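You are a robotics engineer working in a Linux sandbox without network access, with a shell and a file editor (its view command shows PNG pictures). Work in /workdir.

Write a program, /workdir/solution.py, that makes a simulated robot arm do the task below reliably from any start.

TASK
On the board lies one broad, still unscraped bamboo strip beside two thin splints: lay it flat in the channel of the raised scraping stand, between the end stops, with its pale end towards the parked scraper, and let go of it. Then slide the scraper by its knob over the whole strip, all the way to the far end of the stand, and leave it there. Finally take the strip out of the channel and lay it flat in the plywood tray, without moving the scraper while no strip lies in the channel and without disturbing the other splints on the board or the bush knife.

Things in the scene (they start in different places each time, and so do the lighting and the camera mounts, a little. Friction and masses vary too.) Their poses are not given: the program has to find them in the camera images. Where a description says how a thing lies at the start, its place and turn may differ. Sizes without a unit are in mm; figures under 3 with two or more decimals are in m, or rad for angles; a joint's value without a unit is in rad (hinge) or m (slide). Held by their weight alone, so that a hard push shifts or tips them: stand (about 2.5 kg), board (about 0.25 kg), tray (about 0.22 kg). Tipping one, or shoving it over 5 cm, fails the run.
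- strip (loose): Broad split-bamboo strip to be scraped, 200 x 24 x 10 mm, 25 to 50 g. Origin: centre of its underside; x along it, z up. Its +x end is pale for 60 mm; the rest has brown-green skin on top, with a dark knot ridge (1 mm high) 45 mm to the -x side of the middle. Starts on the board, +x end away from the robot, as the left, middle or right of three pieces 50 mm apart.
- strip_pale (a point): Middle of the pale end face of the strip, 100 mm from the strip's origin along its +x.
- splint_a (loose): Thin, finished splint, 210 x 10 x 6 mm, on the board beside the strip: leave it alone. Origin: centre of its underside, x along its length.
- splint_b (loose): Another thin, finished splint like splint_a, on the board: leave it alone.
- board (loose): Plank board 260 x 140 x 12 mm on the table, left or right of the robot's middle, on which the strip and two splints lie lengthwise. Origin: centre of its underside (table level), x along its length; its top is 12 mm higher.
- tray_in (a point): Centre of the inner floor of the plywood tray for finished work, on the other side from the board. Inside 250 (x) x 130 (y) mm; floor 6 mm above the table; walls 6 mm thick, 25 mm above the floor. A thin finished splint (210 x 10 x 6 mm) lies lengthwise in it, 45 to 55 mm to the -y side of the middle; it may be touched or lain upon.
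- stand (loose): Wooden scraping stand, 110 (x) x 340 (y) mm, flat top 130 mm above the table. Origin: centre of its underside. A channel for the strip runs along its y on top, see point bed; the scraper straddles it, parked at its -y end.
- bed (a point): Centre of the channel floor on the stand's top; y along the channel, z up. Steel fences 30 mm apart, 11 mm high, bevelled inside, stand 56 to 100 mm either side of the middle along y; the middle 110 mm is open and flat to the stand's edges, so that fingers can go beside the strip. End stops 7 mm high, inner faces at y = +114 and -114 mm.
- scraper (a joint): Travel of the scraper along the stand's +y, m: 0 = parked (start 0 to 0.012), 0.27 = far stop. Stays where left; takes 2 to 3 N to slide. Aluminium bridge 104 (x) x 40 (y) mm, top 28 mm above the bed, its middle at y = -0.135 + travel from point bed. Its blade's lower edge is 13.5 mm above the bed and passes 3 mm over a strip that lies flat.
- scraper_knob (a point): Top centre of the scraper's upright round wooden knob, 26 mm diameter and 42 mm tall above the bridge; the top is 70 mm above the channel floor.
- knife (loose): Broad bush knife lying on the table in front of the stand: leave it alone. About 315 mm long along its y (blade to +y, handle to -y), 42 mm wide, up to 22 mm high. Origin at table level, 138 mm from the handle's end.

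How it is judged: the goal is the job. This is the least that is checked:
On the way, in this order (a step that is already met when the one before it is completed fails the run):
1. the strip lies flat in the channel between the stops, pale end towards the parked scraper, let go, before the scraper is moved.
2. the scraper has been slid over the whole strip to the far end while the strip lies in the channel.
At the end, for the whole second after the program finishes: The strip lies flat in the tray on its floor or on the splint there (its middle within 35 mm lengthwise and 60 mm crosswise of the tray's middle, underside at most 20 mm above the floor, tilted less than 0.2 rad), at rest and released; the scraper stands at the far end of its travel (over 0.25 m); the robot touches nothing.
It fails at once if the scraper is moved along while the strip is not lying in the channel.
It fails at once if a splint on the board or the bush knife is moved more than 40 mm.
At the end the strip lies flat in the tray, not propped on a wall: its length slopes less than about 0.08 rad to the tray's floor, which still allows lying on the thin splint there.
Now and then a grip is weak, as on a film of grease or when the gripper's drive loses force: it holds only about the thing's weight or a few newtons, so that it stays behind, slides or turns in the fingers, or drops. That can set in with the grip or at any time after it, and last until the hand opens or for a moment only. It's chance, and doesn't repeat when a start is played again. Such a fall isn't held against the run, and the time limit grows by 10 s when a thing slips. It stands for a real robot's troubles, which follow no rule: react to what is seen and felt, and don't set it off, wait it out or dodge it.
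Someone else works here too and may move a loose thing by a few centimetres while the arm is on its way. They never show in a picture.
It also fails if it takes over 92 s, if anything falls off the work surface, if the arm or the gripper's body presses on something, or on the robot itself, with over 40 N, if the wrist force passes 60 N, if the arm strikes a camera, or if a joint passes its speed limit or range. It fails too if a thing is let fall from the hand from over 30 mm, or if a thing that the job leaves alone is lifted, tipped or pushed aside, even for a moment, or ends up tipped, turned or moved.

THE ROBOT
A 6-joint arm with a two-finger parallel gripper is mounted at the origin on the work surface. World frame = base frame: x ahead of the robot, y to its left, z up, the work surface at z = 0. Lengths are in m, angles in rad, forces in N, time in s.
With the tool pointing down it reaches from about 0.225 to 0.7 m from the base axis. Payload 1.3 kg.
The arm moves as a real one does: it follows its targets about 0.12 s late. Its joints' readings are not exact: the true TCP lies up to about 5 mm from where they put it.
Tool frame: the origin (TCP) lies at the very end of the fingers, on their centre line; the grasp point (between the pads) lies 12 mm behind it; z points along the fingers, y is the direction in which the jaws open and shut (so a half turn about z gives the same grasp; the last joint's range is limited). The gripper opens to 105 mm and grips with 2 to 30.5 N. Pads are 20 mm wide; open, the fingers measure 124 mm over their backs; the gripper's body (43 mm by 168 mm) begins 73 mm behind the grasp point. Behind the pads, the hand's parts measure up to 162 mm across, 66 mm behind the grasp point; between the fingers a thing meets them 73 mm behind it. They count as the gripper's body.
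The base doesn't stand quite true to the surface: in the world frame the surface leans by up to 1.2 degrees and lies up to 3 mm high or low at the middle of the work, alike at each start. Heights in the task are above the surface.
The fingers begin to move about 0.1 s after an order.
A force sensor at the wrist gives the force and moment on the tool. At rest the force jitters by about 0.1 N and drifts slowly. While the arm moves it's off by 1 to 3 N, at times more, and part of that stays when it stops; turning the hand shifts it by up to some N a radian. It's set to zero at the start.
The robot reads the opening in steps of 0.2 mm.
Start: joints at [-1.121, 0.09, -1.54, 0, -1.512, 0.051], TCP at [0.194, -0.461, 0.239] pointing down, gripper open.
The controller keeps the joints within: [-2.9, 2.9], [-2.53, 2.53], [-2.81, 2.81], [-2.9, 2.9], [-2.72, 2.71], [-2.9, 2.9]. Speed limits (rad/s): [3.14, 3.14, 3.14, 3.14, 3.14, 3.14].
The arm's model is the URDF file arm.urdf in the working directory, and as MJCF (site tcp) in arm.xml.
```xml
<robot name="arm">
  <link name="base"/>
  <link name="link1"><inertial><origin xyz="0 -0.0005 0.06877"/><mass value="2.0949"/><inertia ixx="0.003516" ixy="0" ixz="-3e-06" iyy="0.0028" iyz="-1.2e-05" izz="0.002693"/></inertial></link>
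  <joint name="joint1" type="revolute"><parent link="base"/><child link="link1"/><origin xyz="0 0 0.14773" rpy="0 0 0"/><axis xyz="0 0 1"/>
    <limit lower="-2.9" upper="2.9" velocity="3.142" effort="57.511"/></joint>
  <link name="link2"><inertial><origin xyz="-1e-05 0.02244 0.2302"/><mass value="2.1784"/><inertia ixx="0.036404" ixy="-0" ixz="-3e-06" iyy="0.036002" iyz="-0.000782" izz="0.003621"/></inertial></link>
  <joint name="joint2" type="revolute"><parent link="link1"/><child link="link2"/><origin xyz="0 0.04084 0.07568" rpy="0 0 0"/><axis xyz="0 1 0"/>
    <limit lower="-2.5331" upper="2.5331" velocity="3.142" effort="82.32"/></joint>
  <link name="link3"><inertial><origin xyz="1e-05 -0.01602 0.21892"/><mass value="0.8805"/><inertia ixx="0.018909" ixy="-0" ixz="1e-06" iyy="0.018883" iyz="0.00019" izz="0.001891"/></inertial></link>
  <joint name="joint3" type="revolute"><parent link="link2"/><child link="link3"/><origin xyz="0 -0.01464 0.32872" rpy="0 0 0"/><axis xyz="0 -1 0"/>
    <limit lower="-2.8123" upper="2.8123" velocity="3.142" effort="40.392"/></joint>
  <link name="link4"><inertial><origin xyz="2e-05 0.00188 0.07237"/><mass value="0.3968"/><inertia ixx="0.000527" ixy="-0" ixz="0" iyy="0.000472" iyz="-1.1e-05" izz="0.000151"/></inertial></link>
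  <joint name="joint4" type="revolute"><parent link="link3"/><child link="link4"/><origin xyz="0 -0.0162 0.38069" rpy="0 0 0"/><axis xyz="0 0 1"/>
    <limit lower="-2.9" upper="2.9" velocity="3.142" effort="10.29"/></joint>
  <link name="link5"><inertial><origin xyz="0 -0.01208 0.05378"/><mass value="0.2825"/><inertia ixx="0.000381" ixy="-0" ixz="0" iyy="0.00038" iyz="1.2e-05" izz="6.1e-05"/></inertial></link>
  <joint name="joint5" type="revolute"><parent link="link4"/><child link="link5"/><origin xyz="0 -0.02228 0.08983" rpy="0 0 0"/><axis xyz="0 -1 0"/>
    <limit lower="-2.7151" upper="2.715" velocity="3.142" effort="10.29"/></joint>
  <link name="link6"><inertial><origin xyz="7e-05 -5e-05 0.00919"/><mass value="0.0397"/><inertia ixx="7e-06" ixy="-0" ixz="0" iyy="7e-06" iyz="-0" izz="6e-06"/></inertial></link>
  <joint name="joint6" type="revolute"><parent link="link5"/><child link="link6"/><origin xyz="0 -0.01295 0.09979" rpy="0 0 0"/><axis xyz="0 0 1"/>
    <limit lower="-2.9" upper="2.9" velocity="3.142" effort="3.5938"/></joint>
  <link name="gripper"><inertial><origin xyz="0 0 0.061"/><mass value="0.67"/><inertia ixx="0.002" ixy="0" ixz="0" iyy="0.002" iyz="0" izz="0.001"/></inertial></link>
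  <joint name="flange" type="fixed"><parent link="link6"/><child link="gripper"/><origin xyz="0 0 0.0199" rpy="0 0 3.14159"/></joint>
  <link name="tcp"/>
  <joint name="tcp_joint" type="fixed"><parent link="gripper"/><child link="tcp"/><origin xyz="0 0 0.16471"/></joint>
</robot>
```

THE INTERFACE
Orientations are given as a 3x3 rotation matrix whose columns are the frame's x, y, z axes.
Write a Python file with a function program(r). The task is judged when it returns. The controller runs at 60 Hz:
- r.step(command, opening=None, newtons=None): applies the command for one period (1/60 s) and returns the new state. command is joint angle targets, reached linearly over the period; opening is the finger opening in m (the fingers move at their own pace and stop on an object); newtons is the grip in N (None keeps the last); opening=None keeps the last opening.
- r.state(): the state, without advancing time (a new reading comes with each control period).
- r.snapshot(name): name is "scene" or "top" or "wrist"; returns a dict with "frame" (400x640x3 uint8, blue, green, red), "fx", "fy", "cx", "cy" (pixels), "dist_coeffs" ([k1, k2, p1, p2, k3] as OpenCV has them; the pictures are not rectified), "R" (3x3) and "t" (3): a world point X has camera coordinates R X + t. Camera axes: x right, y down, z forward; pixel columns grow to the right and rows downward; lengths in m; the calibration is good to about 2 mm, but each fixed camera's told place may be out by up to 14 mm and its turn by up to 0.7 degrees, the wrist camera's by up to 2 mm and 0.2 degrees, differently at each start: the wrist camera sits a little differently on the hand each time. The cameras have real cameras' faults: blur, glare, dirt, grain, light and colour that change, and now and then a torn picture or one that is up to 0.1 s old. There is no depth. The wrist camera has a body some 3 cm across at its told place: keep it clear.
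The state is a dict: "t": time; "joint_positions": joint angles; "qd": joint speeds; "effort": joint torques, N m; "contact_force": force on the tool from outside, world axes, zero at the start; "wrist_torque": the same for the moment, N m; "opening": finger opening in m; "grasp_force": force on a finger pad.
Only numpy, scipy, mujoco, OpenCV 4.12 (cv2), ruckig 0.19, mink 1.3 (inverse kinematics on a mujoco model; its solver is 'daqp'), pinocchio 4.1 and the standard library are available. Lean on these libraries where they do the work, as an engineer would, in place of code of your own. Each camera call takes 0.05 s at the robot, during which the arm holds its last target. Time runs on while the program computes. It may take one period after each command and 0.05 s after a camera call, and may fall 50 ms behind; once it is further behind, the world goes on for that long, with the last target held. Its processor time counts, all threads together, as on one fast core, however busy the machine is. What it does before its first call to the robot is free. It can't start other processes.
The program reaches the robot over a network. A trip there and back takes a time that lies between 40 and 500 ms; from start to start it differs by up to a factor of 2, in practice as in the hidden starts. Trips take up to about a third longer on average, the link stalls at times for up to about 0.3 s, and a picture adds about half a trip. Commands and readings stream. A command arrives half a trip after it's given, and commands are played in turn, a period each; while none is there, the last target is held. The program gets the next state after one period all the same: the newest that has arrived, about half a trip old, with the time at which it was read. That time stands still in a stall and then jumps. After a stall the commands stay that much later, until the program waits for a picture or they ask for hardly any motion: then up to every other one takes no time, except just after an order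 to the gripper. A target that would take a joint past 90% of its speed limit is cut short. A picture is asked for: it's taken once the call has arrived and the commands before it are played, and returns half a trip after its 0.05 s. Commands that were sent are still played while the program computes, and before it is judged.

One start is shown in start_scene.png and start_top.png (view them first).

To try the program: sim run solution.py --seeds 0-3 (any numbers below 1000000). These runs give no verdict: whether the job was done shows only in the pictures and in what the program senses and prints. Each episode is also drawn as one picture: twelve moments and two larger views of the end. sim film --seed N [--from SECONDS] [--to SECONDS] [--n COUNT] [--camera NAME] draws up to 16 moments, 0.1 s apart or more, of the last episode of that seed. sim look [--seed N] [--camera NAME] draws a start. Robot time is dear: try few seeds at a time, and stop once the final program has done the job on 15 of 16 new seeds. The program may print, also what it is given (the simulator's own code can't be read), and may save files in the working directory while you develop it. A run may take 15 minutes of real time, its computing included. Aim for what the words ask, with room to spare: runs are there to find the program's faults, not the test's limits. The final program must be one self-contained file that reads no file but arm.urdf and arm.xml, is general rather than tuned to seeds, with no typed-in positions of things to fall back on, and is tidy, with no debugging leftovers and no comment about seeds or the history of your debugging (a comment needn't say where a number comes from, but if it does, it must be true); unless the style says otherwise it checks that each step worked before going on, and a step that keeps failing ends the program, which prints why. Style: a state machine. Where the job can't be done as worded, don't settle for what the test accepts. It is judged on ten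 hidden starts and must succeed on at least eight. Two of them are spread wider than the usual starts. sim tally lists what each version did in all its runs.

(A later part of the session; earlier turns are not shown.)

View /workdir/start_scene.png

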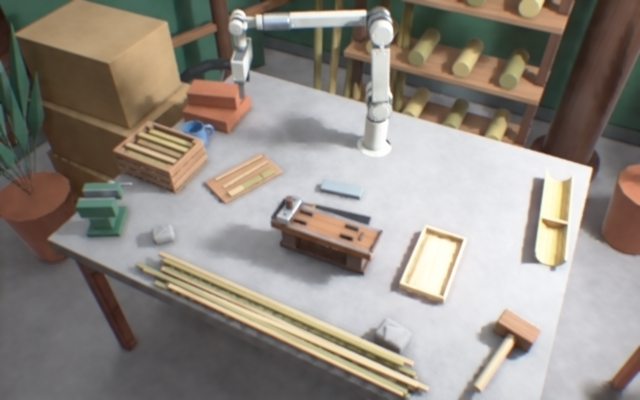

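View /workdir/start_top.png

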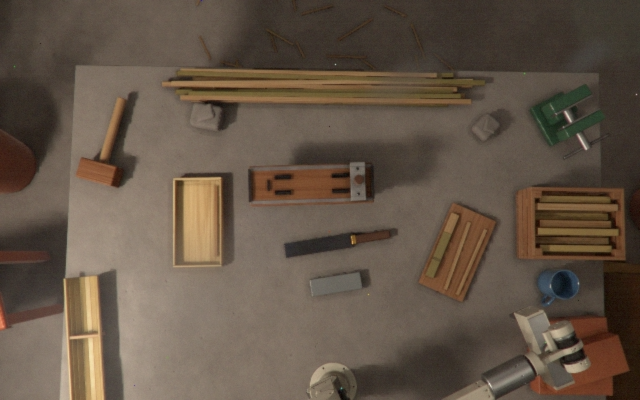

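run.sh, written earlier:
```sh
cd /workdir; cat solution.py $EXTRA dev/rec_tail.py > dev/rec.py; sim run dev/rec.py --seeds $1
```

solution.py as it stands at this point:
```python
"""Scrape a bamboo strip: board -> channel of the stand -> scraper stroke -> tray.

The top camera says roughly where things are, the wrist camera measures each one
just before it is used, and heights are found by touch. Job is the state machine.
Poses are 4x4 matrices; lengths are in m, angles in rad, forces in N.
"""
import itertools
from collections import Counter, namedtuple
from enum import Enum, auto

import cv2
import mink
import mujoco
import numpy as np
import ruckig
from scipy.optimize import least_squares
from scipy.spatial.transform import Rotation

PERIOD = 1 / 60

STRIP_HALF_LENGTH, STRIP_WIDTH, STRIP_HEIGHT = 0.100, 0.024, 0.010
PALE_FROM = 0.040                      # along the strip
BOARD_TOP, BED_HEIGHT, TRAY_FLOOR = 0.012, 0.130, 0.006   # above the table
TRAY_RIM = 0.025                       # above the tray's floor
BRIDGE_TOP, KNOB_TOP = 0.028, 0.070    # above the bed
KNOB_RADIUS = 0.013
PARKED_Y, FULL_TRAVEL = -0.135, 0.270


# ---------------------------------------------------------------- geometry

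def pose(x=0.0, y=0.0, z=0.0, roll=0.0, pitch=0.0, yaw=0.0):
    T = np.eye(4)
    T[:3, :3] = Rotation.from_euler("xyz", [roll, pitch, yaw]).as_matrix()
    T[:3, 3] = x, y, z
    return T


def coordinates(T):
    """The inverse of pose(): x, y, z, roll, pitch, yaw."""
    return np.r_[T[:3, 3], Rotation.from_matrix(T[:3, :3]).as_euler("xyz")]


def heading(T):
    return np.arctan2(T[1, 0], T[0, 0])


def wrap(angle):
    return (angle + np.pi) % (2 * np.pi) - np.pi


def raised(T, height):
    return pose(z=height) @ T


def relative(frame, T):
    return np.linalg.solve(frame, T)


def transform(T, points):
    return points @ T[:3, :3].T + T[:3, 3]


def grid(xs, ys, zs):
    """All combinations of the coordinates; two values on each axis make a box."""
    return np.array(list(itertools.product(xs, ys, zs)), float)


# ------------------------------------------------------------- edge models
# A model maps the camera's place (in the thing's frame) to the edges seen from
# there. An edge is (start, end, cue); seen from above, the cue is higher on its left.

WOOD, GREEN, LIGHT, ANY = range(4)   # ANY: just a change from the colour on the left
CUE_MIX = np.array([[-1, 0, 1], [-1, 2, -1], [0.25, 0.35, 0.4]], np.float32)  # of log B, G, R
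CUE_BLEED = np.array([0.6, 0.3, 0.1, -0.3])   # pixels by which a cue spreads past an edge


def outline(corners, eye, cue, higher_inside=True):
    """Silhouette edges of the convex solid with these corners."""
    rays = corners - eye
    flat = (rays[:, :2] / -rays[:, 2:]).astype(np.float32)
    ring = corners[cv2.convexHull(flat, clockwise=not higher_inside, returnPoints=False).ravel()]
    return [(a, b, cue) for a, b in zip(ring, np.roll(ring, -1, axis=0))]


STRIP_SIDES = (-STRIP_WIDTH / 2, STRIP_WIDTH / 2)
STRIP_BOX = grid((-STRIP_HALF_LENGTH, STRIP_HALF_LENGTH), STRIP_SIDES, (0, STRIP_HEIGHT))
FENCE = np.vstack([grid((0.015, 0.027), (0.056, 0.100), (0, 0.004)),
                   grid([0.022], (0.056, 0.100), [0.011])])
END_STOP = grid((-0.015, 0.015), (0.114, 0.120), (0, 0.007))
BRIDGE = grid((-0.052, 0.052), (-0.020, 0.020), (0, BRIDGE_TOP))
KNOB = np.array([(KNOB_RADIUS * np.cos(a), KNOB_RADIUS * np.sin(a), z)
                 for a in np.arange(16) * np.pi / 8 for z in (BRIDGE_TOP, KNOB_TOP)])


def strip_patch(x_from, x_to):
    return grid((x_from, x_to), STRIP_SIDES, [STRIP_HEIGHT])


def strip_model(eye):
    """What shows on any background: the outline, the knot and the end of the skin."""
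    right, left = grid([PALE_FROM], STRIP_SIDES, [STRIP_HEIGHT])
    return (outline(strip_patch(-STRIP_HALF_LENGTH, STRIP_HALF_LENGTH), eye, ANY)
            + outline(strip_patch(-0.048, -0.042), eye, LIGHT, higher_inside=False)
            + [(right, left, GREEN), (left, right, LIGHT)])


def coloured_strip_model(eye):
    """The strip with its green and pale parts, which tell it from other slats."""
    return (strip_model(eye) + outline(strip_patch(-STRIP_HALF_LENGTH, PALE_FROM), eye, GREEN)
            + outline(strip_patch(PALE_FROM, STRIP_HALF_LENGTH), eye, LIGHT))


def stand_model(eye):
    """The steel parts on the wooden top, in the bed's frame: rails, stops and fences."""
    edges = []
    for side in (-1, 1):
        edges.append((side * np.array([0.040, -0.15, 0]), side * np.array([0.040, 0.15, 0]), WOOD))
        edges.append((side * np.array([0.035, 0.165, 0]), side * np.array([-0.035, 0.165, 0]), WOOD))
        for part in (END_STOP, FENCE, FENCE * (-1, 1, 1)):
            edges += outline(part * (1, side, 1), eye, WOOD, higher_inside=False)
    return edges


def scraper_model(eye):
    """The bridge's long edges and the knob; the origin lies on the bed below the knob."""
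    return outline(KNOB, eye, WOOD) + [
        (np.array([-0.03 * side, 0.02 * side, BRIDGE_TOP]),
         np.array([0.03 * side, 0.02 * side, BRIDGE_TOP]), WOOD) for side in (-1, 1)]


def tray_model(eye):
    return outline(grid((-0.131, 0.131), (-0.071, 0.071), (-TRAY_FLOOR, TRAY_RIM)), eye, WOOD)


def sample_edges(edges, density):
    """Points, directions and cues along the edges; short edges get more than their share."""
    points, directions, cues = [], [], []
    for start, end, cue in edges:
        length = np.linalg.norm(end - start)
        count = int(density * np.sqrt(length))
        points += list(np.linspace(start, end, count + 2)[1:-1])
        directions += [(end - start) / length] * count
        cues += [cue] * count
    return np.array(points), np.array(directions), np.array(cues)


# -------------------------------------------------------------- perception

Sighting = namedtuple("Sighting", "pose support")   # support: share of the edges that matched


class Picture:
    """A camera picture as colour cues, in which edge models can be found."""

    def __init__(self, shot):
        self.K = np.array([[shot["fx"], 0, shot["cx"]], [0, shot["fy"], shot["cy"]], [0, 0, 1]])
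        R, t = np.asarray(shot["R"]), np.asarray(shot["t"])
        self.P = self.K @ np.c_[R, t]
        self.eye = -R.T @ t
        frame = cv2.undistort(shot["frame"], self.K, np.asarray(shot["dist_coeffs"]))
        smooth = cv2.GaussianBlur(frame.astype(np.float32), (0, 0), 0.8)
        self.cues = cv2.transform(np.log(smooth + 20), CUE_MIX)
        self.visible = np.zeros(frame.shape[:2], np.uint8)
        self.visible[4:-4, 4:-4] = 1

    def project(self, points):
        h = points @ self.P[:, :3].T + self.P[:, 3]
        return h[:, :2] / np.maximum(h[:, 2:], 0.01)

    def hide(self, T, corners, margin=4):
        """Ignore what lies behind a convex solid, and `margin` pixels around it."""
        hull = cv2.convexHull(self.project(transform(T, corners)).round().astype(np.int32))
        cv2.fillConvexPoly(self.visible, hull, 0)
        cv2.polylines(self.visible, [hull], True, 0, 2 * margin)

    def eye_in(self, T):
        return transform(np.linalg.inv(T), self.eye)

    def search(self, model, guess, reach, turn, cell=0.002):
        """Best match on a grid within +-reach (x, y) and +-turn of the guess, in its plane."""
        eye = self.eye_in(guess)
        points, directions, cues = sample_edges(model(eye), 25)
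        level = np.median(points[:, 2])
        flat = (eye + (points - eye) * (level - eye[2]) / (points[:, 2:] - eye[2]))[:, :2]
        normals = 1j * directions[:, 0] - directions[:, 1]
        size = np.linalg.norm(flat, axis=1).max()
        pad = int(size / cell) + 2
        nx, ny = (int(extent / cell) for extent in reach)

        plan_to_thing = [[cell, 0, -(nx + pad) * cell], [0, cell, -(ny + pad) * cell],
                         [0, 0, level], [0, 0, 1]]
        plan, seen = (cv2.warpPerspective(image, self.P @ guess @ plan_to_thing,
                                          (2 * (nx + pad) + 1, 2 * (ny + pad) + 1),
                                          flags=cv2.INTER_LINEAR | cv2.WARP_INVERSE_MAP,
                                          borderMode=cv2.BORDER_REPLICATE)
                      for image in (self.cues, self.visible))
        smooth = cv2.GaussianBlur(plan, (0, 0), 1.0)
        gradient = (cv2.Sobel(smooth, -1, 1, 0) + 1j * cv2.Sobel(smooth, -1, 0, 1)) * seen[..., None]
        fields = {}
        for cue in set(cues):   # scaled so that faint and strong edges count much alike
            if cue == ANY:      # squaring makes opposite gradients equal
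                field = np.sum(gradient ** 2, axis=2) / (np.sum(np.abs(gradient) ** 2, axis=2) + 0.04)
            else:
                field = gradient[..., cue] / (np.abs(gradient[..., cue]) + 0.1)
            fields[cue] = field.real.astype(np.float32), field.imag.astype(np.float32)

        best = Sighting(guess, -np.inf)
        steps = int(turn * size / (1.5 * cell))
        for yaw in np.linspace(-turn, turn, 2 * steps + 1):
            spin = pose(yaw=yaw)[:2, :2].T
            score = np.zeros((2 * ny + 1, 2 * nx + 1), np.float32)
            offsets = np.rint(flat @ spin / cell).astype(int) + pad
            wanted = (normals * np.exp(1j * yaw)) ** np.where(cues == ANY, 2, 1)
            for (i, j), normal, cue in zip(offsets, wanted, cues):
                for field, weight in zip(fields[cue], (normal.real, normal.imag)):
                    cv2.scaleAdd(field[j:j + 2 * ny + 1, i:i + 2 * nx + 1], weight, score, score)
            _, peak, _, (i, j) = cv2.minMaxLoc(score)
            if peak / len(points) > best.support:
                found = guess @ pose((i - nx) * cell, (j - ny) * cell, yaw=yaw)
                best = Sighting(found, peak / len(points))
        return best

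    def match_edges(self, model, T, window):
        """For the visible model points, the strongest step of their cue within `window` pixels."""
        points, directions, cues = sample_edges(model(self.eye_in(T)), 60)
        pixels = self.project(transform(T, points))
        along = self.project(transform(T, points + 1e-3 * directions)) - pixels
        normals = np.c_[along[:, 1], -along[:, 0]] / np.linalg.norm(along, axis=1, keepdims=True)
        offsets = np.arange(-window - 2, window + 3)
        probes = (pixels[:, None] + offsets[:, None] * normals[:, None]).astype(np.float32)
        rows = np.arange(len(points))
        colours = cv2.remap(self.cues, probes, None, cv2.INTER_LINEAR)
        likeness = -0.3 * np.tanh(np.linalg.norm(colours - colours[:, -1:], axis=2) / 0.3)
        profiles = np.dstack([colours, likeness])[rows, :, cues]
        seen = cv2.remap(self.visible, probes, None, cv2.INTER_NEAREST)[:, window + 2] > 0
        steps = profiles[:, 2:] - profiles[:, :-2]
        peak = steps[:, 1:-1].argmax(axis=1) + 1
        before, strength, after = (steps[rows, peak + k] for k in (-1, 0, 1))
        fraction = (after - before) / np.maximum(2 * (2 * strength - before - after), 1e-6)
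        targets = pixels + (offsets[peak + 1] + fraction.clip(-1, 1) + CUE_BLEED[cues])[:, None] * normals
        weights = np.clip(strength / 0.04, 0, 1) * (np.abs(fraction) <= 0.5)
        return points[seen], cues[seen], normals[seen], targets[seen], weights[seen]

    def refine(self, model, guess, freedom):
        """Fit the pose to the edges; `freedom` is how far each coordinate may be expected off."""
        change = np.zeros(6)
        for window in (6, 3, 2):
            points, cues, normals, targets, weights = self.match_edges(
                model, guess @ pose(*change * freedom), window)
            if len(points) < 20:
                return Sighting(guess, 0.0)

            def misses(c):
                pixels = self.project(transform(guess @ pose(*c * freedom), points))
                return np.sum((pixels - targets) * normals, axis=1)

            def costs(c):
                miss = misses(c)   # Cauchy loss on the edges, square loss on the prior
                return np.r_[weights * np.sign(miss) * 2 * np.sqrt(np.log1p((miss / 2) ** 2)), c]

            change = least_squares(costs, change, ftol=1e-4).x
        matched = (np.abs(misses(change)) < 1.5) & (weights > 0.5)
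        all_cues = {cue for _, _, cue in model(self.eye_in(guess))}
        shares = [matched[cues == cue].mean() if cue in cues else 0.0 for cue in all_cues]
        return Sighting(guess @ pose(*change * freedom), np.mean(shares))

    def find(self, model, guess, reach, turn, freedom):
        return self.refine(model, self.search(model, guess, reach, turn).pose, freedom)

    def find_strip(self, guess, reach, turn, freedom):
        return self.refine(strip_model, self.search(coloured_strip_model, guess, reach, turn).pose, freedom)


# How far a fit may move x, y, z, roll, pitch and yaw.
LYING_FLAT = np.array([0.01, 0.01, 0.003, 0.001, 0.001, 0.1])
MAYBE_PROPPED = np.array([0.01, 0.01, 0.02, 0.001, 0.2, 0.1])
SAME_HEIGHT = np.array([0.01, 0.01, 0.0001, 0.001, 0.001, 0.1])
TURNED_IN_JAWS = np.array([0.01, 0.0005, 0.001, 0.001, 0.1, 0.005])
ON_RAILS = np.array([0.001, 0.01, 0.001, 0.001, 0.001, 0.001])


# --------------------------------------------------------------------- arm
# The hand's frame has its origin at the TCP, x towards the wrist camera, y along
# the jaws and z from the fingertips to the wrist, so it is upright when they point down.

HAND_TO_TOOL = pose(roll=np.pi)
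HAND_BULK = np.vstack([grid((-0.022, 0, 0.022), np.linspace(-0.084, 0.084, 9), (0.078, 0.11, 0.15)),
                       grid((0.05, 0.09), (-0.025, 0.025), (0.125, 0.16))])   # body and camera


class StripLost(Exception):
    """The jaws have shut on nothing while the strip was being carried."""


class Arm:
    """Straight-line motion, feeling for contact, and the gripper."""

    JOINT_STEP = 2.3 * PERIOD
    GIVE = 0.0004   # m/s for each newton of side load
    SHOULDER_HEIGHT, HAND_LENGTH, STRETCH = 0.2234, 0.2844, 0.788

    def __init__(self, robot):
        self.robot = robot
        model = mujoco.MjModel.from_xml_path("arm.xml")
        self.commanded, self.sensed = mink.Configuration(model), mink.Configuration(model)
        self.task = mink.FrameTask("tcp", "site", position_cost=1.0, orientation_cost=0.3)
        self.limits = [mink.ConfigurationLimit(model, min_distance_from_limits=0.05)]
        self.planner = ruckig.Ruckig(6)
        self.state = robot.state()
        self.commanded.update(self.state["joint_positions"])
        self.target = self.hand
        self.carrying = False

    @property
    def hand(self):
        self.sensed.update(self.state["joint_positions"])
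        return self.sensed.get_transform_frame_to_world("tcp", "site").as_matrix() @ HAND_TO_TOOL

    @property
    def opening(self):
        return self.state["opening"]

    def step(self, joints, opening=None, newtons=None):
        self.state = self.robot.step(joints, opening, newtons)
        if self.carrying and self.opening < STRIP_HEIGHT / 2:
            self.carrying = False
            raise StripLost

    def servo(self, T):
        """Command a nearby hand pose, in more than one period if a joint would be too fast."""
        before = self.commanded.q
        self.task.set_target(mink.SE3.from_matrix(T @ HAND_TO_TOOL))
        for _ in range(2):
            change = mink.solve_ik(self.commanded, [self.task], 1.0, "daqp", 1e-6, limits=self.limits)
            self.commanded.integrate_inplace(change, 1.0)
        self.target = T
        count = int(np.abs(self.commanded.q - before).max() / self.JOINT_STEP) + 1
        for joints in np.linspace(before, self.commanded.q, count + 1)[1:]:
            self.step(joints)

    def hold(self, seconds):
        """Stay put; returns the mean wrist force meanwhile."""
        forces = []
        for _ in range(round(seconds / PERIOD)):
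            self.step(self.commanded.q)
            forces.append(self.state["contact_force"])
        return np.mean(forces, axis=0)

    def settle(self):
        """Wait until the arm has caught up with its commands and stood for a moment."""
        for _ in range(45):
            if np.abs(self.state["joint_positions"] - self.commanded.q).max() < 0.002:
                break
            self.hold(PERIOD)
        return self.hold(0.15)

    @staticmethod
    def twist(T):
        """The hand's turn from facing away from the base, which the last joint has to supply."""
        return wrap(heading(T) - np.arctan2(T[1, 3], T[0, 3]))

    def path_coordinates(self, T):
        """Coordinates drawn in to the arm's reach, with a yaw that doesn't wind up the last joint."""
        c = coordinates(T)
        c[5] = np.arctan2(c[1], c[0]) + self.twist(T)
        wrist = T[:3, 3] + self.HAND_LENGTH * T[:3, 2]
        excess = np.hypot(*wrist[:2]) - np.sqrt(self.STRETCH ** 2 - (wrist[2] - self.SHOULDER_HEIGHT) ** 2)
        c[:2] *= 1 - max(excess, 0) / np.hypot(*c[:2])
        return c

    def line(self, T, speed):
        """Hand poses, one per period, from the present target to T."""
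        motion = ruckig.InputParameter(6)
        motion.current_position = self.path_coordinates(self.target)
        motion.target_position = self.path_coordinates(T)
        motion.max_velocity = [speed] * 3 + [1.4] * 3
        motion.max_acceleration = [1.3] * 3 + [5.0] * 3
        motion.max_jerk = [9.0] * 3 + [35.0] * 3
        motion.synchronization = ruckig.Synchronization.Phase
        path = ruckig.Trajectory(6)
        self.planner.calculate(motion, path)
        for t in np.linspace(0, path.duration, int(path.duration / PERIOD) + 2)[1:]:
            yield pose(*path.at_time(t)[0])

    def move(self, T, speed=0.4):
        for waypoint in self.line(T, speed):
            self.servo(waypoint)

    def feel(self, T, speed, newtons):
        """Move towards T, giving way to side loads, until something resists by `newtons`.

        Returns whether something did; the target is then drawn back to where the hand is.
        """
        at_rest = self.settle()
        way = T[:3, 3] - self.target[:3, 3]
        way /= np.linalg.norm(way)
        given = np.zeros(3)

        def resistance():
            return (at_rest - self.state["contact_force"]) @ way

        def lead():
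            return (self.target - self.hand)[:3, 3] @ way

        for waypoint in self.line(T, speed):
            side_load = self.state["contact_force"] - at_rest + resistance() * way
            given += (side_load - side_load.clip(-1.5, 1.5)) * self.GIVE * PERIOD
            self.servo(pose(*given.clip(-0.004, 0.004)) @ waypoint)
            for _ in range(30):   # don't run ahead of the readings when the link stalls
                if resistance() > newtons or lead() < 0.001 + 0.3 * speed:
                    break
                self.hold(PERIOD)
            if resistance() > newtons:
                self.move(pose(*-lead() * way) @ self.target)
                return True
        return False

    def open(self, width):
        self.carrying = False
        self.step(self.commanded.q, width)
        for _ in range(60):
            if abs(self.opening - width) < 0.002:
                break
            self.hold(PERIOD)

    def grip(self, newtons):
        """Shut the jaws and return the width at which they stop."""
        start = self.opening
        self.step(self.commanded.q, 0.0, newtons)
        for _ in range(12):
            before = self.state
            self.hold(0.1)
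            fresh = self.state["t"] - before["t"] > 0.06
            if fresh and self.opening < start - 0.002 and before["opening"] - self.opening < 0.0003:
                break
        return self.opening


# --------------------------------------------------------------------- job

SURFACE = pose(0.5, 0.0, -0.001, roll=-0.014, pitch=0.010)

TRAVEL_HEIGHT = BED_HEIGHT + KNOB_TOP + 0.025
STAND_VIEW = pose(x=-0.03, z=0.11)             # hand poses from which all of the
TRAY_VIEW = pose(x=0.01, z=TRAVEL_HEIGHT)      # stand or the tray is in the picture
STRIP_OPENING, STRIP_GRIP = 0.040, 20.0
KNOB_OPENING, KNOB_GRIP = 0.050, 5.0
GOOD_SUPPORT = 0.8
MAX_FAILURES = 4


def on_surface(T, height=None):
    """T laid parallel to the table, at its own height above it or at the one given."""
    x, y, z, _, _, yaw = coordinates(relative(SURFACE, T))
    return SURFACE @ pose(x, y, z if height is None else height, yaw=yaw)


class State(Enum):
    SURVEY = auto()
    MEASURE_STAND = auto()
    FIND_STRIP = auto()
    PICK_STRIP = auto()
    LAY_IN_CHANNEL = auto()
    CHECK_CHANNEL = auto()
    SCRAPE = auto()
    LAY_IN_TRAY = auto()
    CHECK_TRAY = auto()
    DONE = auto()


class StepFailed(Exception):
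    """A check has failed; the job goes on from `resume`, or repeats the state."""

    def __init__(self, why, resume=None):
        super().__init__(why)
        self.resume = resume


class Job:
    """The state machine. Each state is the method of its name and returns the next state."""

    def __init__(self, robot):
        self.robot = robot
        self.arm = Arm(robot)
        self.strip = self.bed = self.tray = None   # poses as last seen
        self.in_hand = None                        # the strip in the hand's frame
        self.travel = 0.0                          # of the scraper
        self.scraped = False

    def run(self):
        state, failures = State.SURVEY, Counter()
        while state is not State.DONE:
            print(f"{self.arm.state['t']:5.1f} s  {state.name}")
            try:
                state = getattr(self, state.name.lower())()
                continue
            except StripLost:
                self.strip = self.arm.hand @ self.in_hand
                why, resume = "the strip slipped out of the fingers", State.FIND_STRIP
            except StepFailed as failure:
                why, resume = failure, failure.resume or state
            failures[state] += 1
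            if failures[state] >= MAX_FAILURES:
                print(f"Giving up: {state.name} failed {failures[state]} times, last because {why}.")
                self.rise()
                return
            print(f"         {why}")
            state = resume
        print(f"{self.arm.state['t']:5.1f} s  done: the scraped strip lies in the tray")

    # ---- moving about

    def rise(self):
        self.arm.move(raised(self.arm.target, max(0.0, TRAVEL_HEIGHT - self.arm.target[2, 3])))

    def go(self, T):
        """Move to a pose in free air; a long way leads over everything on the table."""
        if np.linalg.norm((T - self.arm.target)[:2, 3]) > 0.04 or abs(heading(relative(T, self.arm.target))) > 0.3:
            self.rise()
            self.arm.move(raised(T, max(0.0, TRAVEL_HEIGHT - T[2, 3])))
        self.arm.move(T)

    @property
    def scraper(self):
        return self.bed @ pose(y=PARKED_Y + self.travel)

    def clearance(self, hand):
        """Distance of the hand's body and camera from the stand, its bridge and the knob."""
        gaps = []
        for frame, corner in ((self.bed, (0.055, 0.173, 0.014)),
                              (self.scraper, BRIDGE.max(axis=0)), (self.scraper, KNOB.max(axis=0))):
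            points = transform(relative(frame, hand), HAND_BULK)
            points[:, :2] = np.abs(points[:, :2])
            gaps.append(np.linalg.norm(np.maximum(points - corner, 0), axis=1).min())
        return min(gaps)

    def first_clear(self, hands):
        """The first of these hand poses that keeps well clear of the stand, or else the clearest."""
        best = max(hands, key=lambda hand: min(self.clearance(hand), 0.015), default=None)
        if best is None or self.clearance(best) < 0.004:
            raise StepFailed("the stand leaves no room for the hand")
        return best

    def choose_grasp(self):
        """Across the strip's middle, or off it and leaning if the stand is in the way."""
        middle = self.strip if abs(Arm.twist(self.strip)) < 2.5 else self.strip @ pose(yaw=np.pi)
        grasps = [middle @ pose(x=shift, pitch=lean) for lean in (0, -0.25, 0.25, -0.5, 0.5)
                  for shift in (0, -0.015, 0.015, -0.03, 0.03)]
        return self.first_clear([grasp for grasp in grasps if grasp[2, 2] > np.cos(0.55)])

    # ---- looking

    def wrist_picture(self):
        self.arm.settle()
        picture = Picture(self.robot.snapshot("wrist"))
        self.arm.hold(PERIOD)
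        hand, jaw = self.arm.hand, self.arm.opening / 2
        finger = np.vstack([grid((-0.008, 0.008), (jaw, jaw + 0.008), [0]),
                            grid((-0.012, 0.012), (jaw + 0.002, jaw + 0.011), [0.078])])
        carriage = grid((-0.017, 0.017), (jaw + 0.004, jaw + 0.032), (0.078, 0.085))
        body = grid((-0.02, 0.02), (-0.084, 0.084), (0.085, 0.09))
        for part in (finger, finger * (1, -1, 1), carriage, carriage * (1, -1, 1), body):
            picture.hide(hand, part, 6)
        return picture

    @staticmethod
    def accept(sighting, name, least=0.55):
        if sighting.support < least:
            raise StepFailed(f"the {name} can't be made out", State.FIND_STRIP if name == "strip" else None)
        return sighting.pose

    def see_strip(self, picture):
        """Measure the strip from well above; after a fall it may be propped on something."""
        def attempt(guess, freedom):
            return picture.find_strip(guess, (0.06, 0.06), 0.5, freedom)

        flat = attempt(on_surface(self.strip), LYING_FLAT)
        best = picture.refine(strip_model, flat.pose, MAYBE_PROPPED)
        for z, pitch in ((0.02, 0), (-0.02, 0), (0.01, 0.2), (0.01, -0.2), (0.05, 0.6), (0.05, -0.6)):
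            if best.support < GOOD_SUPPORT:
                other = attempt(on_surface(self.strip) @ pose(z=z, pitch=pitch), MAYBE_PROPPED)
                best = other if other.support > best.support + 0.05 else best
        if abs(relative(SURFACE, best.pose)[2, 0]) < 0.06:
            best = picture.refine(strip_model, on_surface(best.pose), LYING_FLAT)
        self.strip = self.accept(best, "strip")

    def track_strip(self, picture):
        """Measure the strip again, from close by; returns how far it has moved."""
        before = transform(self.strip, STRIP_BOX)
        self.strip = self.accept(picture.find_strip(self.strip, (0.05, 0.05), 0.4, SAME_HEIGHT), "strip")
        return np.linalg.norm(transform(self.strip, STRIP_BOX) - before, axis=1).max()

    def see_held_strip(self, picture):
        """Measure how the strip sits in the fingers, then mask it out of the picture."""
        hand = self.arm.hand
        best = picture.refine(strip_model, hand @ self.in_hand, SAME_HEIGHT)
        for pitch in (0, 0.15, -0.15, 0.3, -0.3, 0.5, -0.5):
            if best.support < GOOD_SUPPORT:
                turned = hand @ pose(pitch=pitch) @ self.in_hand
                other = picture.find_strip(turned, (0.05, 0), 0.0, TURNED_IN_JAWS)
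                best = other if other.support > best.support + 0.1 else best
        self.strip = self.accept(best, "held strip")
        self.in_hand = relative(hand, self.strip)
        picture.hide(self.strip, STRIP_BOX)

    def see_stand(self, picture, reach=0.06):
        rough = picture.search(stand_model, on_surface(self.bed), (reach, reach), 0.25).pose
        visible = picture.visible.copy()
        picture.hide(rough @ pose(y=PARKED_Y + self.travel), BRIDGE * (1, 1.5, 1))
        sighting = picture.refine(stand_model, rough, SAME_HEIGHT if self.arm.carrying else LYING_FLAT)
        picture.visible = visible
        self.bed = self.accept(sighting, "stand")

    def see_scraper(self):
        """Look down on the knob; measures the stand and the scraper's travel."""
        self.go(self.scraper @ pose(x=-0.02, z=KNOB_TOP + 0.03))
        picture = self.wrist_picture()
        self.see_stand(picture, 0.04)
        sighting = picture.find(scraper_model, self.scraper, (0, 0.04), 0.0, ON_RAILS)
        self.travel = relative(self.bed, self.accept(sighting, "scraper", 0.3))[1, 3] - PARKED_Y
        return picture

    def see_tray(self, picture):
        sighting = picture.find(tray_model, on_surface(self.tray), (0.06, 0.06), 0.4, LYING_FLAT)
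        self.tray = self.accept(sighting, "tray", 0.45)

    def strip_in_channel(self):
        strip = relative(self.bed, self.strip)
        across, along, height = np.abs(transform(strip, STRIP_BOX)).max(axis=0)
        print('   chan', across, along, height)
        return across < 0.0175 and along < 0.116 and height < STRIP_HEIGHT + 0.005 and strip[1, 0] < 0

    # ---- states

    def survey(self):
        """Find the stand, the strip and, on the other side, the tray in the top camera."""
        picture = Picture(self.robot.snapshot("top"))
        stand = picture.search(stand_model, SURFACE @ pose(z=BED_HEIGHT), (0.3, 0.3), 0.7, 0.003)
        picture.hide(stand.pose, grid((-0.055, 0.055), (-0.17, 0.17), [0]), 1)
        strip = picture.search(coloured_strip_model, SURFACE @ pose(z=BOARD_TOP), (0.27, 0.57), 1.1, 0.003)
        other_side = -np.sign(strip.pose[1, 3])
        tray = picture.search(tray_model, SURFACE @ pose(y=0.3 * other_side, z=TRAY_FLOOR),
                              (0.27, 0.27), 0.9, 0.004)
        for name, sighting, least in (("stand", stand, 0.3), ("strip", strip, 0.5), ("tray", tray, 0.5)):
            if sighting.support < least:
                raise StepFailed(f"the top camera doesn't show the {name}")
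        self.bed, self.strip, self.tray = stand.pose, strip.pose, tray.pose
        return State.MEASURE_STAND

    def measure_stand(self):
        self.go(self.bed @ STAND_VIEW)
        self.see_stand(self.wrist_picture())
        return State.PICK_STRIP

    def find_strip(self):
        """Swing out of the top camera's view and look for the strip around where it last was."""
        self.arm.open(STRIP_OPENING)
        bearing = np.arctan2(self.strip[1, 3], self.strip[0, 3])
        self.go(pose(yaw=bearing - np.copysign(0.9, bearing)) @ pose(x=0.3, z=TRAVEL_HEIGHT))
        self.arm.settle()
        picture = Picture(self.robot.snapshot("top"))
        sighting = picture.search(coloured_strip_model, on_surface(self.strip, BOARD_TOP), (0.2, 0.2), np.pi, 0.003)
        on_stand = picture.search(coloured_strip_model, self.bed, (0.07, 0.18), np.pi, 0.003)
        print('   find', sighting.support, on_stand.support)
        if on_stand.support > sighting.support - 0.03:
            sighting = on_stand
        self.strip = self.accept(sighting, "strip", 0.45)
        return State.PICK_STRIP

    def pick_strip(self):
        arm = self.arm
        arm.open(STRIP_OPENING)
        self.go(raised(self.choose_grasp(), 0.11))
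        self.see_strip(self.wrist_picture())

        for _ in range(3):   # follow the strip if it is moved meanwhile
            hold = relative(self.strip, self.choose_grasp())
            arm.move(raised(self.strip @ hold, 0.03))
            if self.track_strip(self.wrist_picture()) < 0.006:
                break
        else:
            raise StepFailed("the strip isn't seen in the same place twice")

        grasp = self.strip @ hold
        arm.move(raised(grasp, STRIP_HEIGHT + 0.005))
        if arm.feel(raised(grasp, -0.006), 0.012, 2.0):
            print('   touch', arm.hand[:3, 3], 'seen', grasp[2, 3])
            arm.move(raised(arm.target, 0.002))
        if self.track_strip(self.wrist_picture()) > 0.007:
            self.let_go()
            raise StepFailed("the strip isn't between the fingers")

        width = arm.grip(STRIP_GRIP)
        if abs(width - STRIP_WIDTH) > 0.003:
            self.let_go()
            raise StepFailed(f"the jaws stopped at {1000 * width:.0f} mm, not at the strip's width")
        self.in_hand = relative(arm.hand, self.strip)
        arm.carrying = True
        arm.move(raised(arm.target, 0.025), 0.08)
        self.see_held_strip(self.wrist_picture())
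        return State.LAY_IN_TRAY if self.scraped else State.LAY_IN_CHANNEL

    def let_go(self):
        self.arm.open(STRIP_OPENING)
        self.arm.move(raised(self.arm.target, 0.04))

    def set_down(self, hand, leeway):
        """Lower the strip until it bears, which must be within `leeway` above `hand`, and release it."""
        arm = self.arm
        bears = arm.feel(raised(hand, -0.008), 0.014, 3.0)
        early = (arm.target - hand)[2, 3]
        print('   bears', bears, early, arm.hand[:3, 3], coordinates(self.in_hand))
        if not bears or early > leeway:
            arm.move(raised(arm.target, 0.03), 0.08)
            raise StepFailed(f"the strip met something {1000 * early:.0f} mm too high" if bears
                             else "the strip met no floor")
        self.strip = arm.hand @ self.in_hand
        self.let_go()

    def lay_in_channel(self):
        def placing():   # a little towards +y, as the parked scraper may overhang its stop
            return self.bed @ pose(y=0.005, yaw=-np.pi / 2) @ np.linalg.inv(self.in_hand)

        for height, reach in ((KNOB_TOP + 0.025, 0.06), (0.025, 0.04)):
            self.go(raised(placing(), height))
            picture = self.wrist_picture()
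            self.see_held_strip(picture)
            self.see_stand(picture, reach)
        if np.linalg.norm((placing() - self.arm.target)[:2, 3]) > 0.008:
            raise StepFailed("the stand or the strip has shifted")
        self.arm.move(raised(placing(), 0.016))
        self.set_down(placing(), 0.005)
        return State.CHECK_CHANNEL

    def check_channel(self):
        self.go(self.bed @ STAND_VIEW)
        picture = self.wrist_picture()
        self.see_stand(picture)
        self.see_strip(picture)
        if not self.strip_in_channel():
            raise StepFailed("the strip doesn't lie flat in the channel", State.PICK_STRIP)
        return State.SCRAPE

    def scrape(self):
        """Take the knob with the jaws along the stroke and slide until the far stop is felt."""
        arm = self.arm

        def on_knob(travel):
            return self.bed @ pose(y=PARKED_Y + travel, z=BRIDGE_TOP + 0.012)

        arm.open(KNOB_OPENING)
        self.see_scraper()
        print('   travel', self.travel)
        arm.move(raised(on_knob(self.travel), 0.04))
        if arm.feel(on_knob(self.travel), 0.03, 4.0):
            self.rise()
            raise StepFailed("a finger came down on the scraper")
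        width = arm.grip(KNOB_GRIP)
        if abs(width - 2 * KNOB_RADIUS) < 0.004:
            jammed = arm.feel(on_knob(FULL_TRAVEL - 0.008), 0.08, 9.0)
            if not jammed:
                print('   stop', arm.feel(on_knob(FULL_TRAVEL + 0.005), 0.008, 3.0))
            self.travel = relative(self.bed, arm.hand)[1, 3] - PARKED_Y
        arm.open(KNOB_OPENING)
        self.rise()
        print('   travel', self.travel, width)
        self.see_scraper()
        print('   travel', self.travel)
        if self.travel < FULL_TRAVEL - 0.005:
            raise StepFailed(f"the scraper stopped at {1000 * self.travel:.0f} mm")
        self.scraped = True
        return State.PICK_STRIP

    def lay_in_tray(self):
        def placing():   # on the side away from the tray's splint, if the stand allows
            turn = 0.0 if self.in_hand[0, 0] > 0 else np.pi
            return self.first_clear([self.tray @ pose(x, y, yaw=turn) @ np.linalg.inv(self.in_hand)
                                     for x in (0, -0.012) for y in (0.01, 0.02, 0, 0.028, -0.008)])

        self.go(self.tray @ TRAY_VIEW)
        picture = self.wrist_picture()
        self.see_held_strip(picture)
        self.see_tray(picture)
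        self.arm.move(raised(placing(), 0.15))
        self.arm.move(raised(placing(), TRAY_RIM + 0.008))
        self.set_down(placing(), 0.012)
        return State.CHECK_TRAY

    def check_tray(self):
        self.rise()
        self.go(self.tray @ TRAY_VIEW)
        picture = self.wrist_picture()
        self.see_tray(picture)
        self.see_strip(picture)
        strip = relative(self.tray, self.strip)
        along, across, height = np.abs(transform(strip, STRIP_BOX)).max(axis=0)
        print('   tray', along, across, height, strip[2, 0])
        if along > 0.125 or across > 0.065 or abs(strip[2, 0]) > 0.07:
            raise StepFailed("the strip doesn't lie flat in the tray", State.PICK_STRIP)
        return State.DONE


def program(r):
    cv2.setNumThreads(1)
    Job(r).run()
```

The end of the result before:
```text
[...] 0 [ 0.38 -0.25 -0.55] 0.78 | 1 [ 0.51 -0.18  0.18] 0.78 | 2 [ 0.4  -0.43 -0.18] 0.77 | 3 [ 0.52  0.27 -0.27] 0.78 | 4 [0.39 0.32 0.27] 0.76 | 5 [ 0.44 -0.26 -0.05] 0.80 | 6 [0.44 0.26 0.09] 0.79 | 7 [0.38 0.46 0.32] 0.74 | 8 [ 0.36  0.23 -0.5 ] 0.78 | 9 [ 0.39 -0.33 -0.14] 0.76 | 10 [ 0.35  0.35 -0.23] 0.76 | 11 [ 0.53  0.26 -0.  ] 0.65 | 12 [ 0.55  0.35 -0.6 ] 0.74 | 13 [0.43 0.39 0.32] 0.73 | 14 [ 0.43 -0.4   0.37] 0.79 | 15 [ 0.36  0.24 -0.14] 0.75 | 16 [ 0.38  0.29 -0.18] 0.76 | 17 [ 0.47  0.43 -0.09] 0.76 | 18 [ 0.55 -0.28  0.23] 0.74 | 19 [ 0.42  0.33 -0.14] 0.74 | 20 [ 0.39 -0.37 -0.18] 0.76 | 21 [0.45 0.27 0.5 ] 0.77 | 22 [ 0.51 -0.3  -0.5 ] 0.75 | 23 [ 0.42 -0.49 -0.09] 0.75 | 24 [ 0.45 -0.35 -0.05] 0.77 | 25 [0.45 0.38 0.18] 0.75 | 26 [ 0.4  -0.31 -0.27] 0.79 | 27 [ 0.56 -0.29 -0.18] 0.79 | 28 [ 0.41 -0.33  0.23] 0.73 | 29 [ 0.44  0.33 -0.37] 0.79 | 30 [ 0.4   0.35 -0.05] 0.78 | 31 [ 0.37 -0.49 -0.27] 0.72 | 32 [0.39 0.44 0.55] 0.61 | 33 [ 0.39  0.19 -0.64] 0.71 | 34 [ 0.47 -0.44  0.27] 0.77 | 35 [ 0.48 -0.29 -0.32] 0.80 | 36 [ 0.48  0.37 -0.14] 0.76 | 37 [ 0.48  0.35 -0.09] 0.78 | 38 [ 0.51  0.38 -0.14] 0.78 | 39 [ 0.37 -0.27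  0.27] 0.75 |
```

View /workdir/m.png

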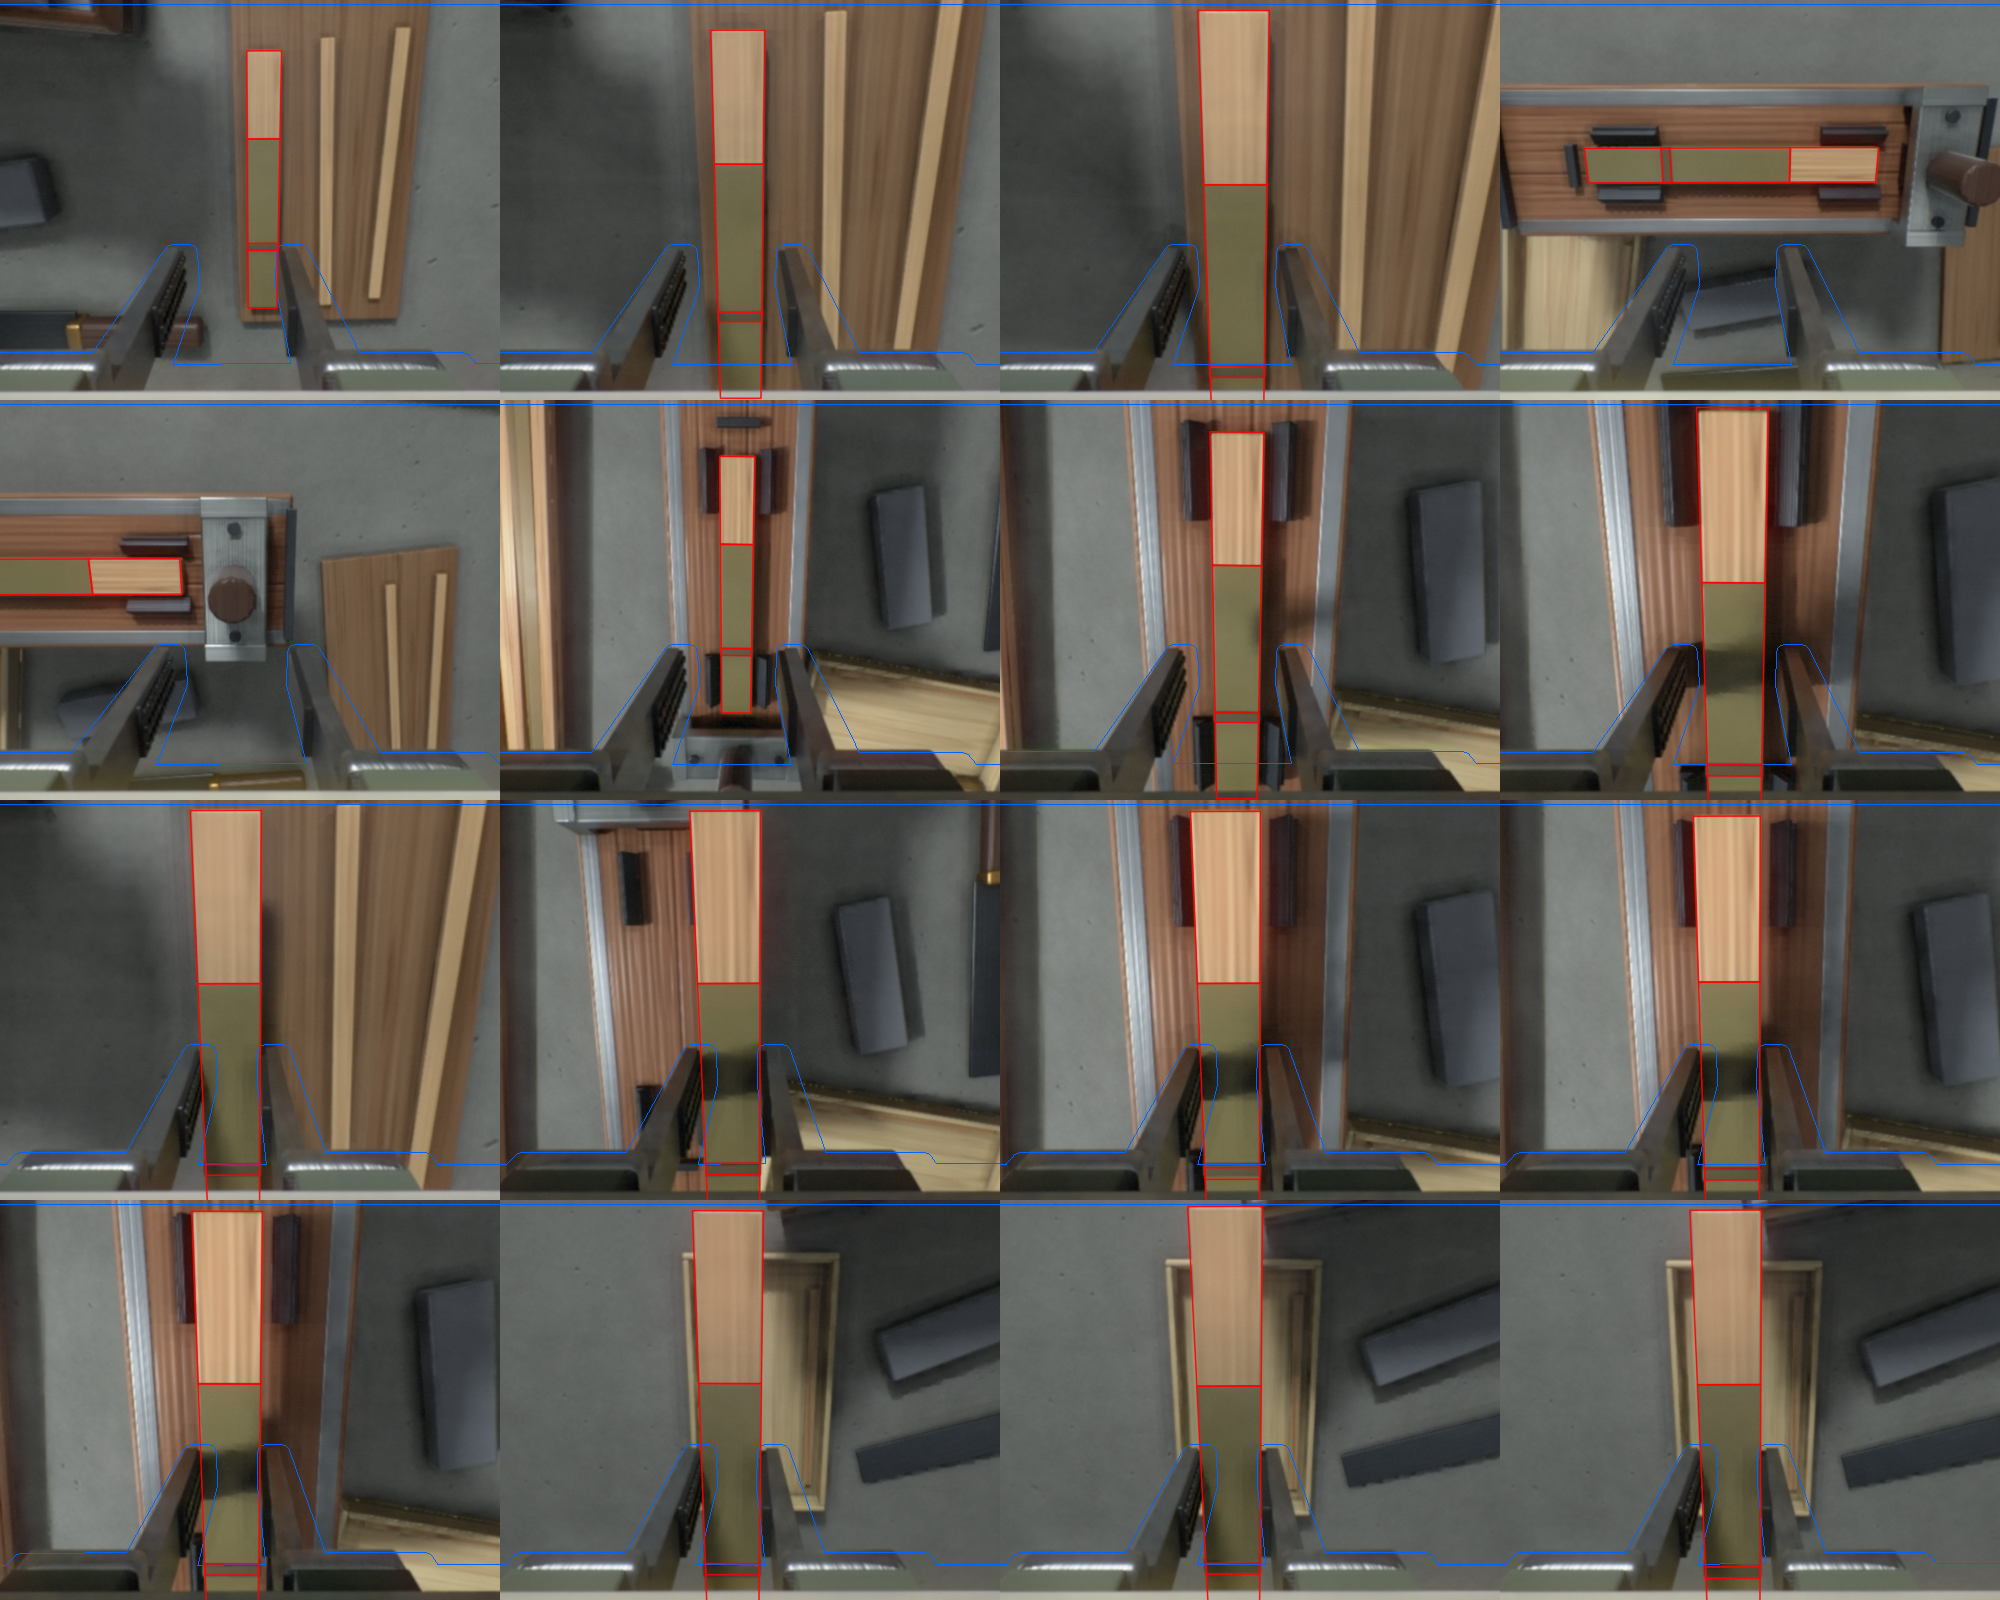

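```bash
cd /workdir; sed -i 's/(-0.084, 0.084), (0.085, 0.09))/(-0.084, 0.084), (0.089, 0.095))/' solution.py; bash dev/run.sh 0-3
```

```text
seed 0: ran (55.63 s, 0.48 s of it while the program computed)
  peaks (forces smoothed over 0.04 s; joint_speed as a share of its limit): {'wrist_N': 15.61, 'joint_speed': 0.65}
  printed:
      0.0 s  SURVEY
      0.0 s  MEASURE_STAND
      2.9 s  PICK_STRIP
       touch [ 0.3759 -0.2518  0.0136] seen 0.013345329496346309
     11.9 s  LAY_IN_CHANNEL
       bears True -0.0011670325124456538 [ 0.6986 -0.0012  0.128 ] [-0.0001  0.0002 -0.002   0.0002  0.0022 -0.0004]
     19.4 s  CHECK_CHANNEL
       chan 0.012799727872744738 0.10457858357582264 0.007717468128674905
     22.4 s  SCRAPE
       travel 0.010102752982221616
       stop True
       travel 0.26914136007139516 0.025896
       travel 0.26937840845932726
     35.1 s  PICK_STRIP
       touch [ 0.6987 -0.0009  0.1267] seen 0.12575635707523308
     44.2 s  LAY_IN_TRAY
       bears True 0.011391592863126939 [0.3484 0.4096 0.0021] [ 0.0002  0.0003 -0.0024  0.0009  0.0033  0.005 ]
     52.3 s  CHECK_TRAY
       tray 0.10899162255295976 0.024278909921949622 0.019106525626496732 0.00031278100535826563
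     54.2 s  done: the scraped strip lies in the tray
    data/run_19772.pkl
seed 1: ran (54.53 s, 0.52 s of it while the program computed)
  peaks (forces smoothed over 0.04 s; joint_speed as a share of its limit): {'wrist_N': 12.34, 'joint_speed': 0.57}
  printed:
      0.0 s  SURVEY
      0.0 s  MEASURE_STAND
      3.0 s  PICK_STRIP
       touch [ 0.5155 -0.1944  0.0119] seen 0.012107001593400134
     12.2 s  LAY_IN_CHANNEL
       bears True -0.0015298325325514839 [0.6352 0.0722 0.1278] [-0.0002  0.0023 -0.0016 -0.0009  0.0002  0.0047]
     19.9 s  CHECK_CHANNEL
       chan 0.012963117456087152 0.10483105782070162 0.00854408796436518
     22.7 s  SCRAPE
       travel 0.003768940391530695
       stop True
       travel 0.2685708380780901 0.025896
       travel 0.2688057896097445
     34.3 s  PICK_STRIP
       touch [0.6381 0.0742 0.1263] seen 0.125201505301655
     43.2 s  LAY_IN_TRAY
       bears True -1.2949637288394312e-05 [0.4143 0.2524 0.0033] [ 0.0004  0.0018 -0.0007  0.0017  0.0093  0.0003]
     51.3 s  CHECK_TRAY
       tray 0.10132526545357592 0.024138756050090096 0.009405533214697576 0.0005954553343660369
     53.1 s  done: the scraped strip lies in the tray
    data/run_6330.pkl
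seed 2: ran (18.41 s, 0.31 s of it while the program computed)
  peaks (forces smoothed over 0.04 s; joint_speed as a share of its limit): {'wrist_N': 9.05, 'joint_speed': 0.7}
  printed:
      0.0 s  SURVEY
      0.0 s  MEASURE_STAND
      2.9 s  PICK_STRIP
       touch [ 0.3831 -0.4009  0.0154] seen 0.013737694430961338
     12.2 s  LAY_IN_CHANNEL
             the stand can't be made out
     15.4 s  LAY_IN_CHANNEL
             the stand can't be made out
     16.1 s  LAY_IN_CHANNEL
             the stand can't be made out
     16.4 s  LAY_IN_CHANNEL
    Giving up: LAY_IN_CHANNEL failed 4 times, last because the stand can't be made out.
    data/run_46105.pkl
seed 3: ran (54.39 s, 0.44 s of it while the program computed)
  peaks (forces smoothed over 0.04 s; joint_speed as a share of its limit): {'wrist_N': 9.2, 'joint_speed': 0.6}; upsets: ['stand was moved 25 mm at 1.7 s']
  printed:
      0.0 s  SURVEY
      0.0 s  MEASURE_STAND
      2.8 s  PICK_STRIP
       touch [0.5049 0.2706 0.0072] seen 0.0065015931589703455
     12.0 s  LAY_IN_CHANNEL
       bears True -0.0007216714719549266 [0.6654 0.0156 0.1283] [ 0.0001  0.001  -0.0023  0.0014  0.0024 -0.0008]
     19.3 s  CHECK_CHANNEL
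       chan 0.012852583869782299 0.10351863439474275 0.007869846361855781
     22.1 s  SCRAPE
       travel 0.001765518057281562
       stop True
       travel 0.2690757499812647 0.025896
       travel 0.2692092318006727
     33.8 s  PICK_STRIP
       touch [0.6667 0.0162 0.1268] seen 0.12535924650458183
     42.5 s  LAY_IN_TRAY
       bears True -0.0023165015199651667 [ 0.5133 -0.2782  0.0085] [ 0.0002  0.0009 -0.0023  0.0013  0.0036  0.0042]
     51.1 s  CHECK_TRAY
       tray 0.1013398933232724 0.027030415289746385 0.019862532942058808 0.0005514720761818676
     53.0 s  done: the scraped strip lies in the tray
    data/run_84335.pkl
seed 0 drawn, picture: /workdir/pics/film_7_0.png
seed 1 drawn, picture: /workdir/pics/film_7_1.png
seed 2 drawn, picture: /workdir/pics/film_7_2.png
seed 3 drawn, picture: /workdir/pics/film_7_3.png
4 run
```

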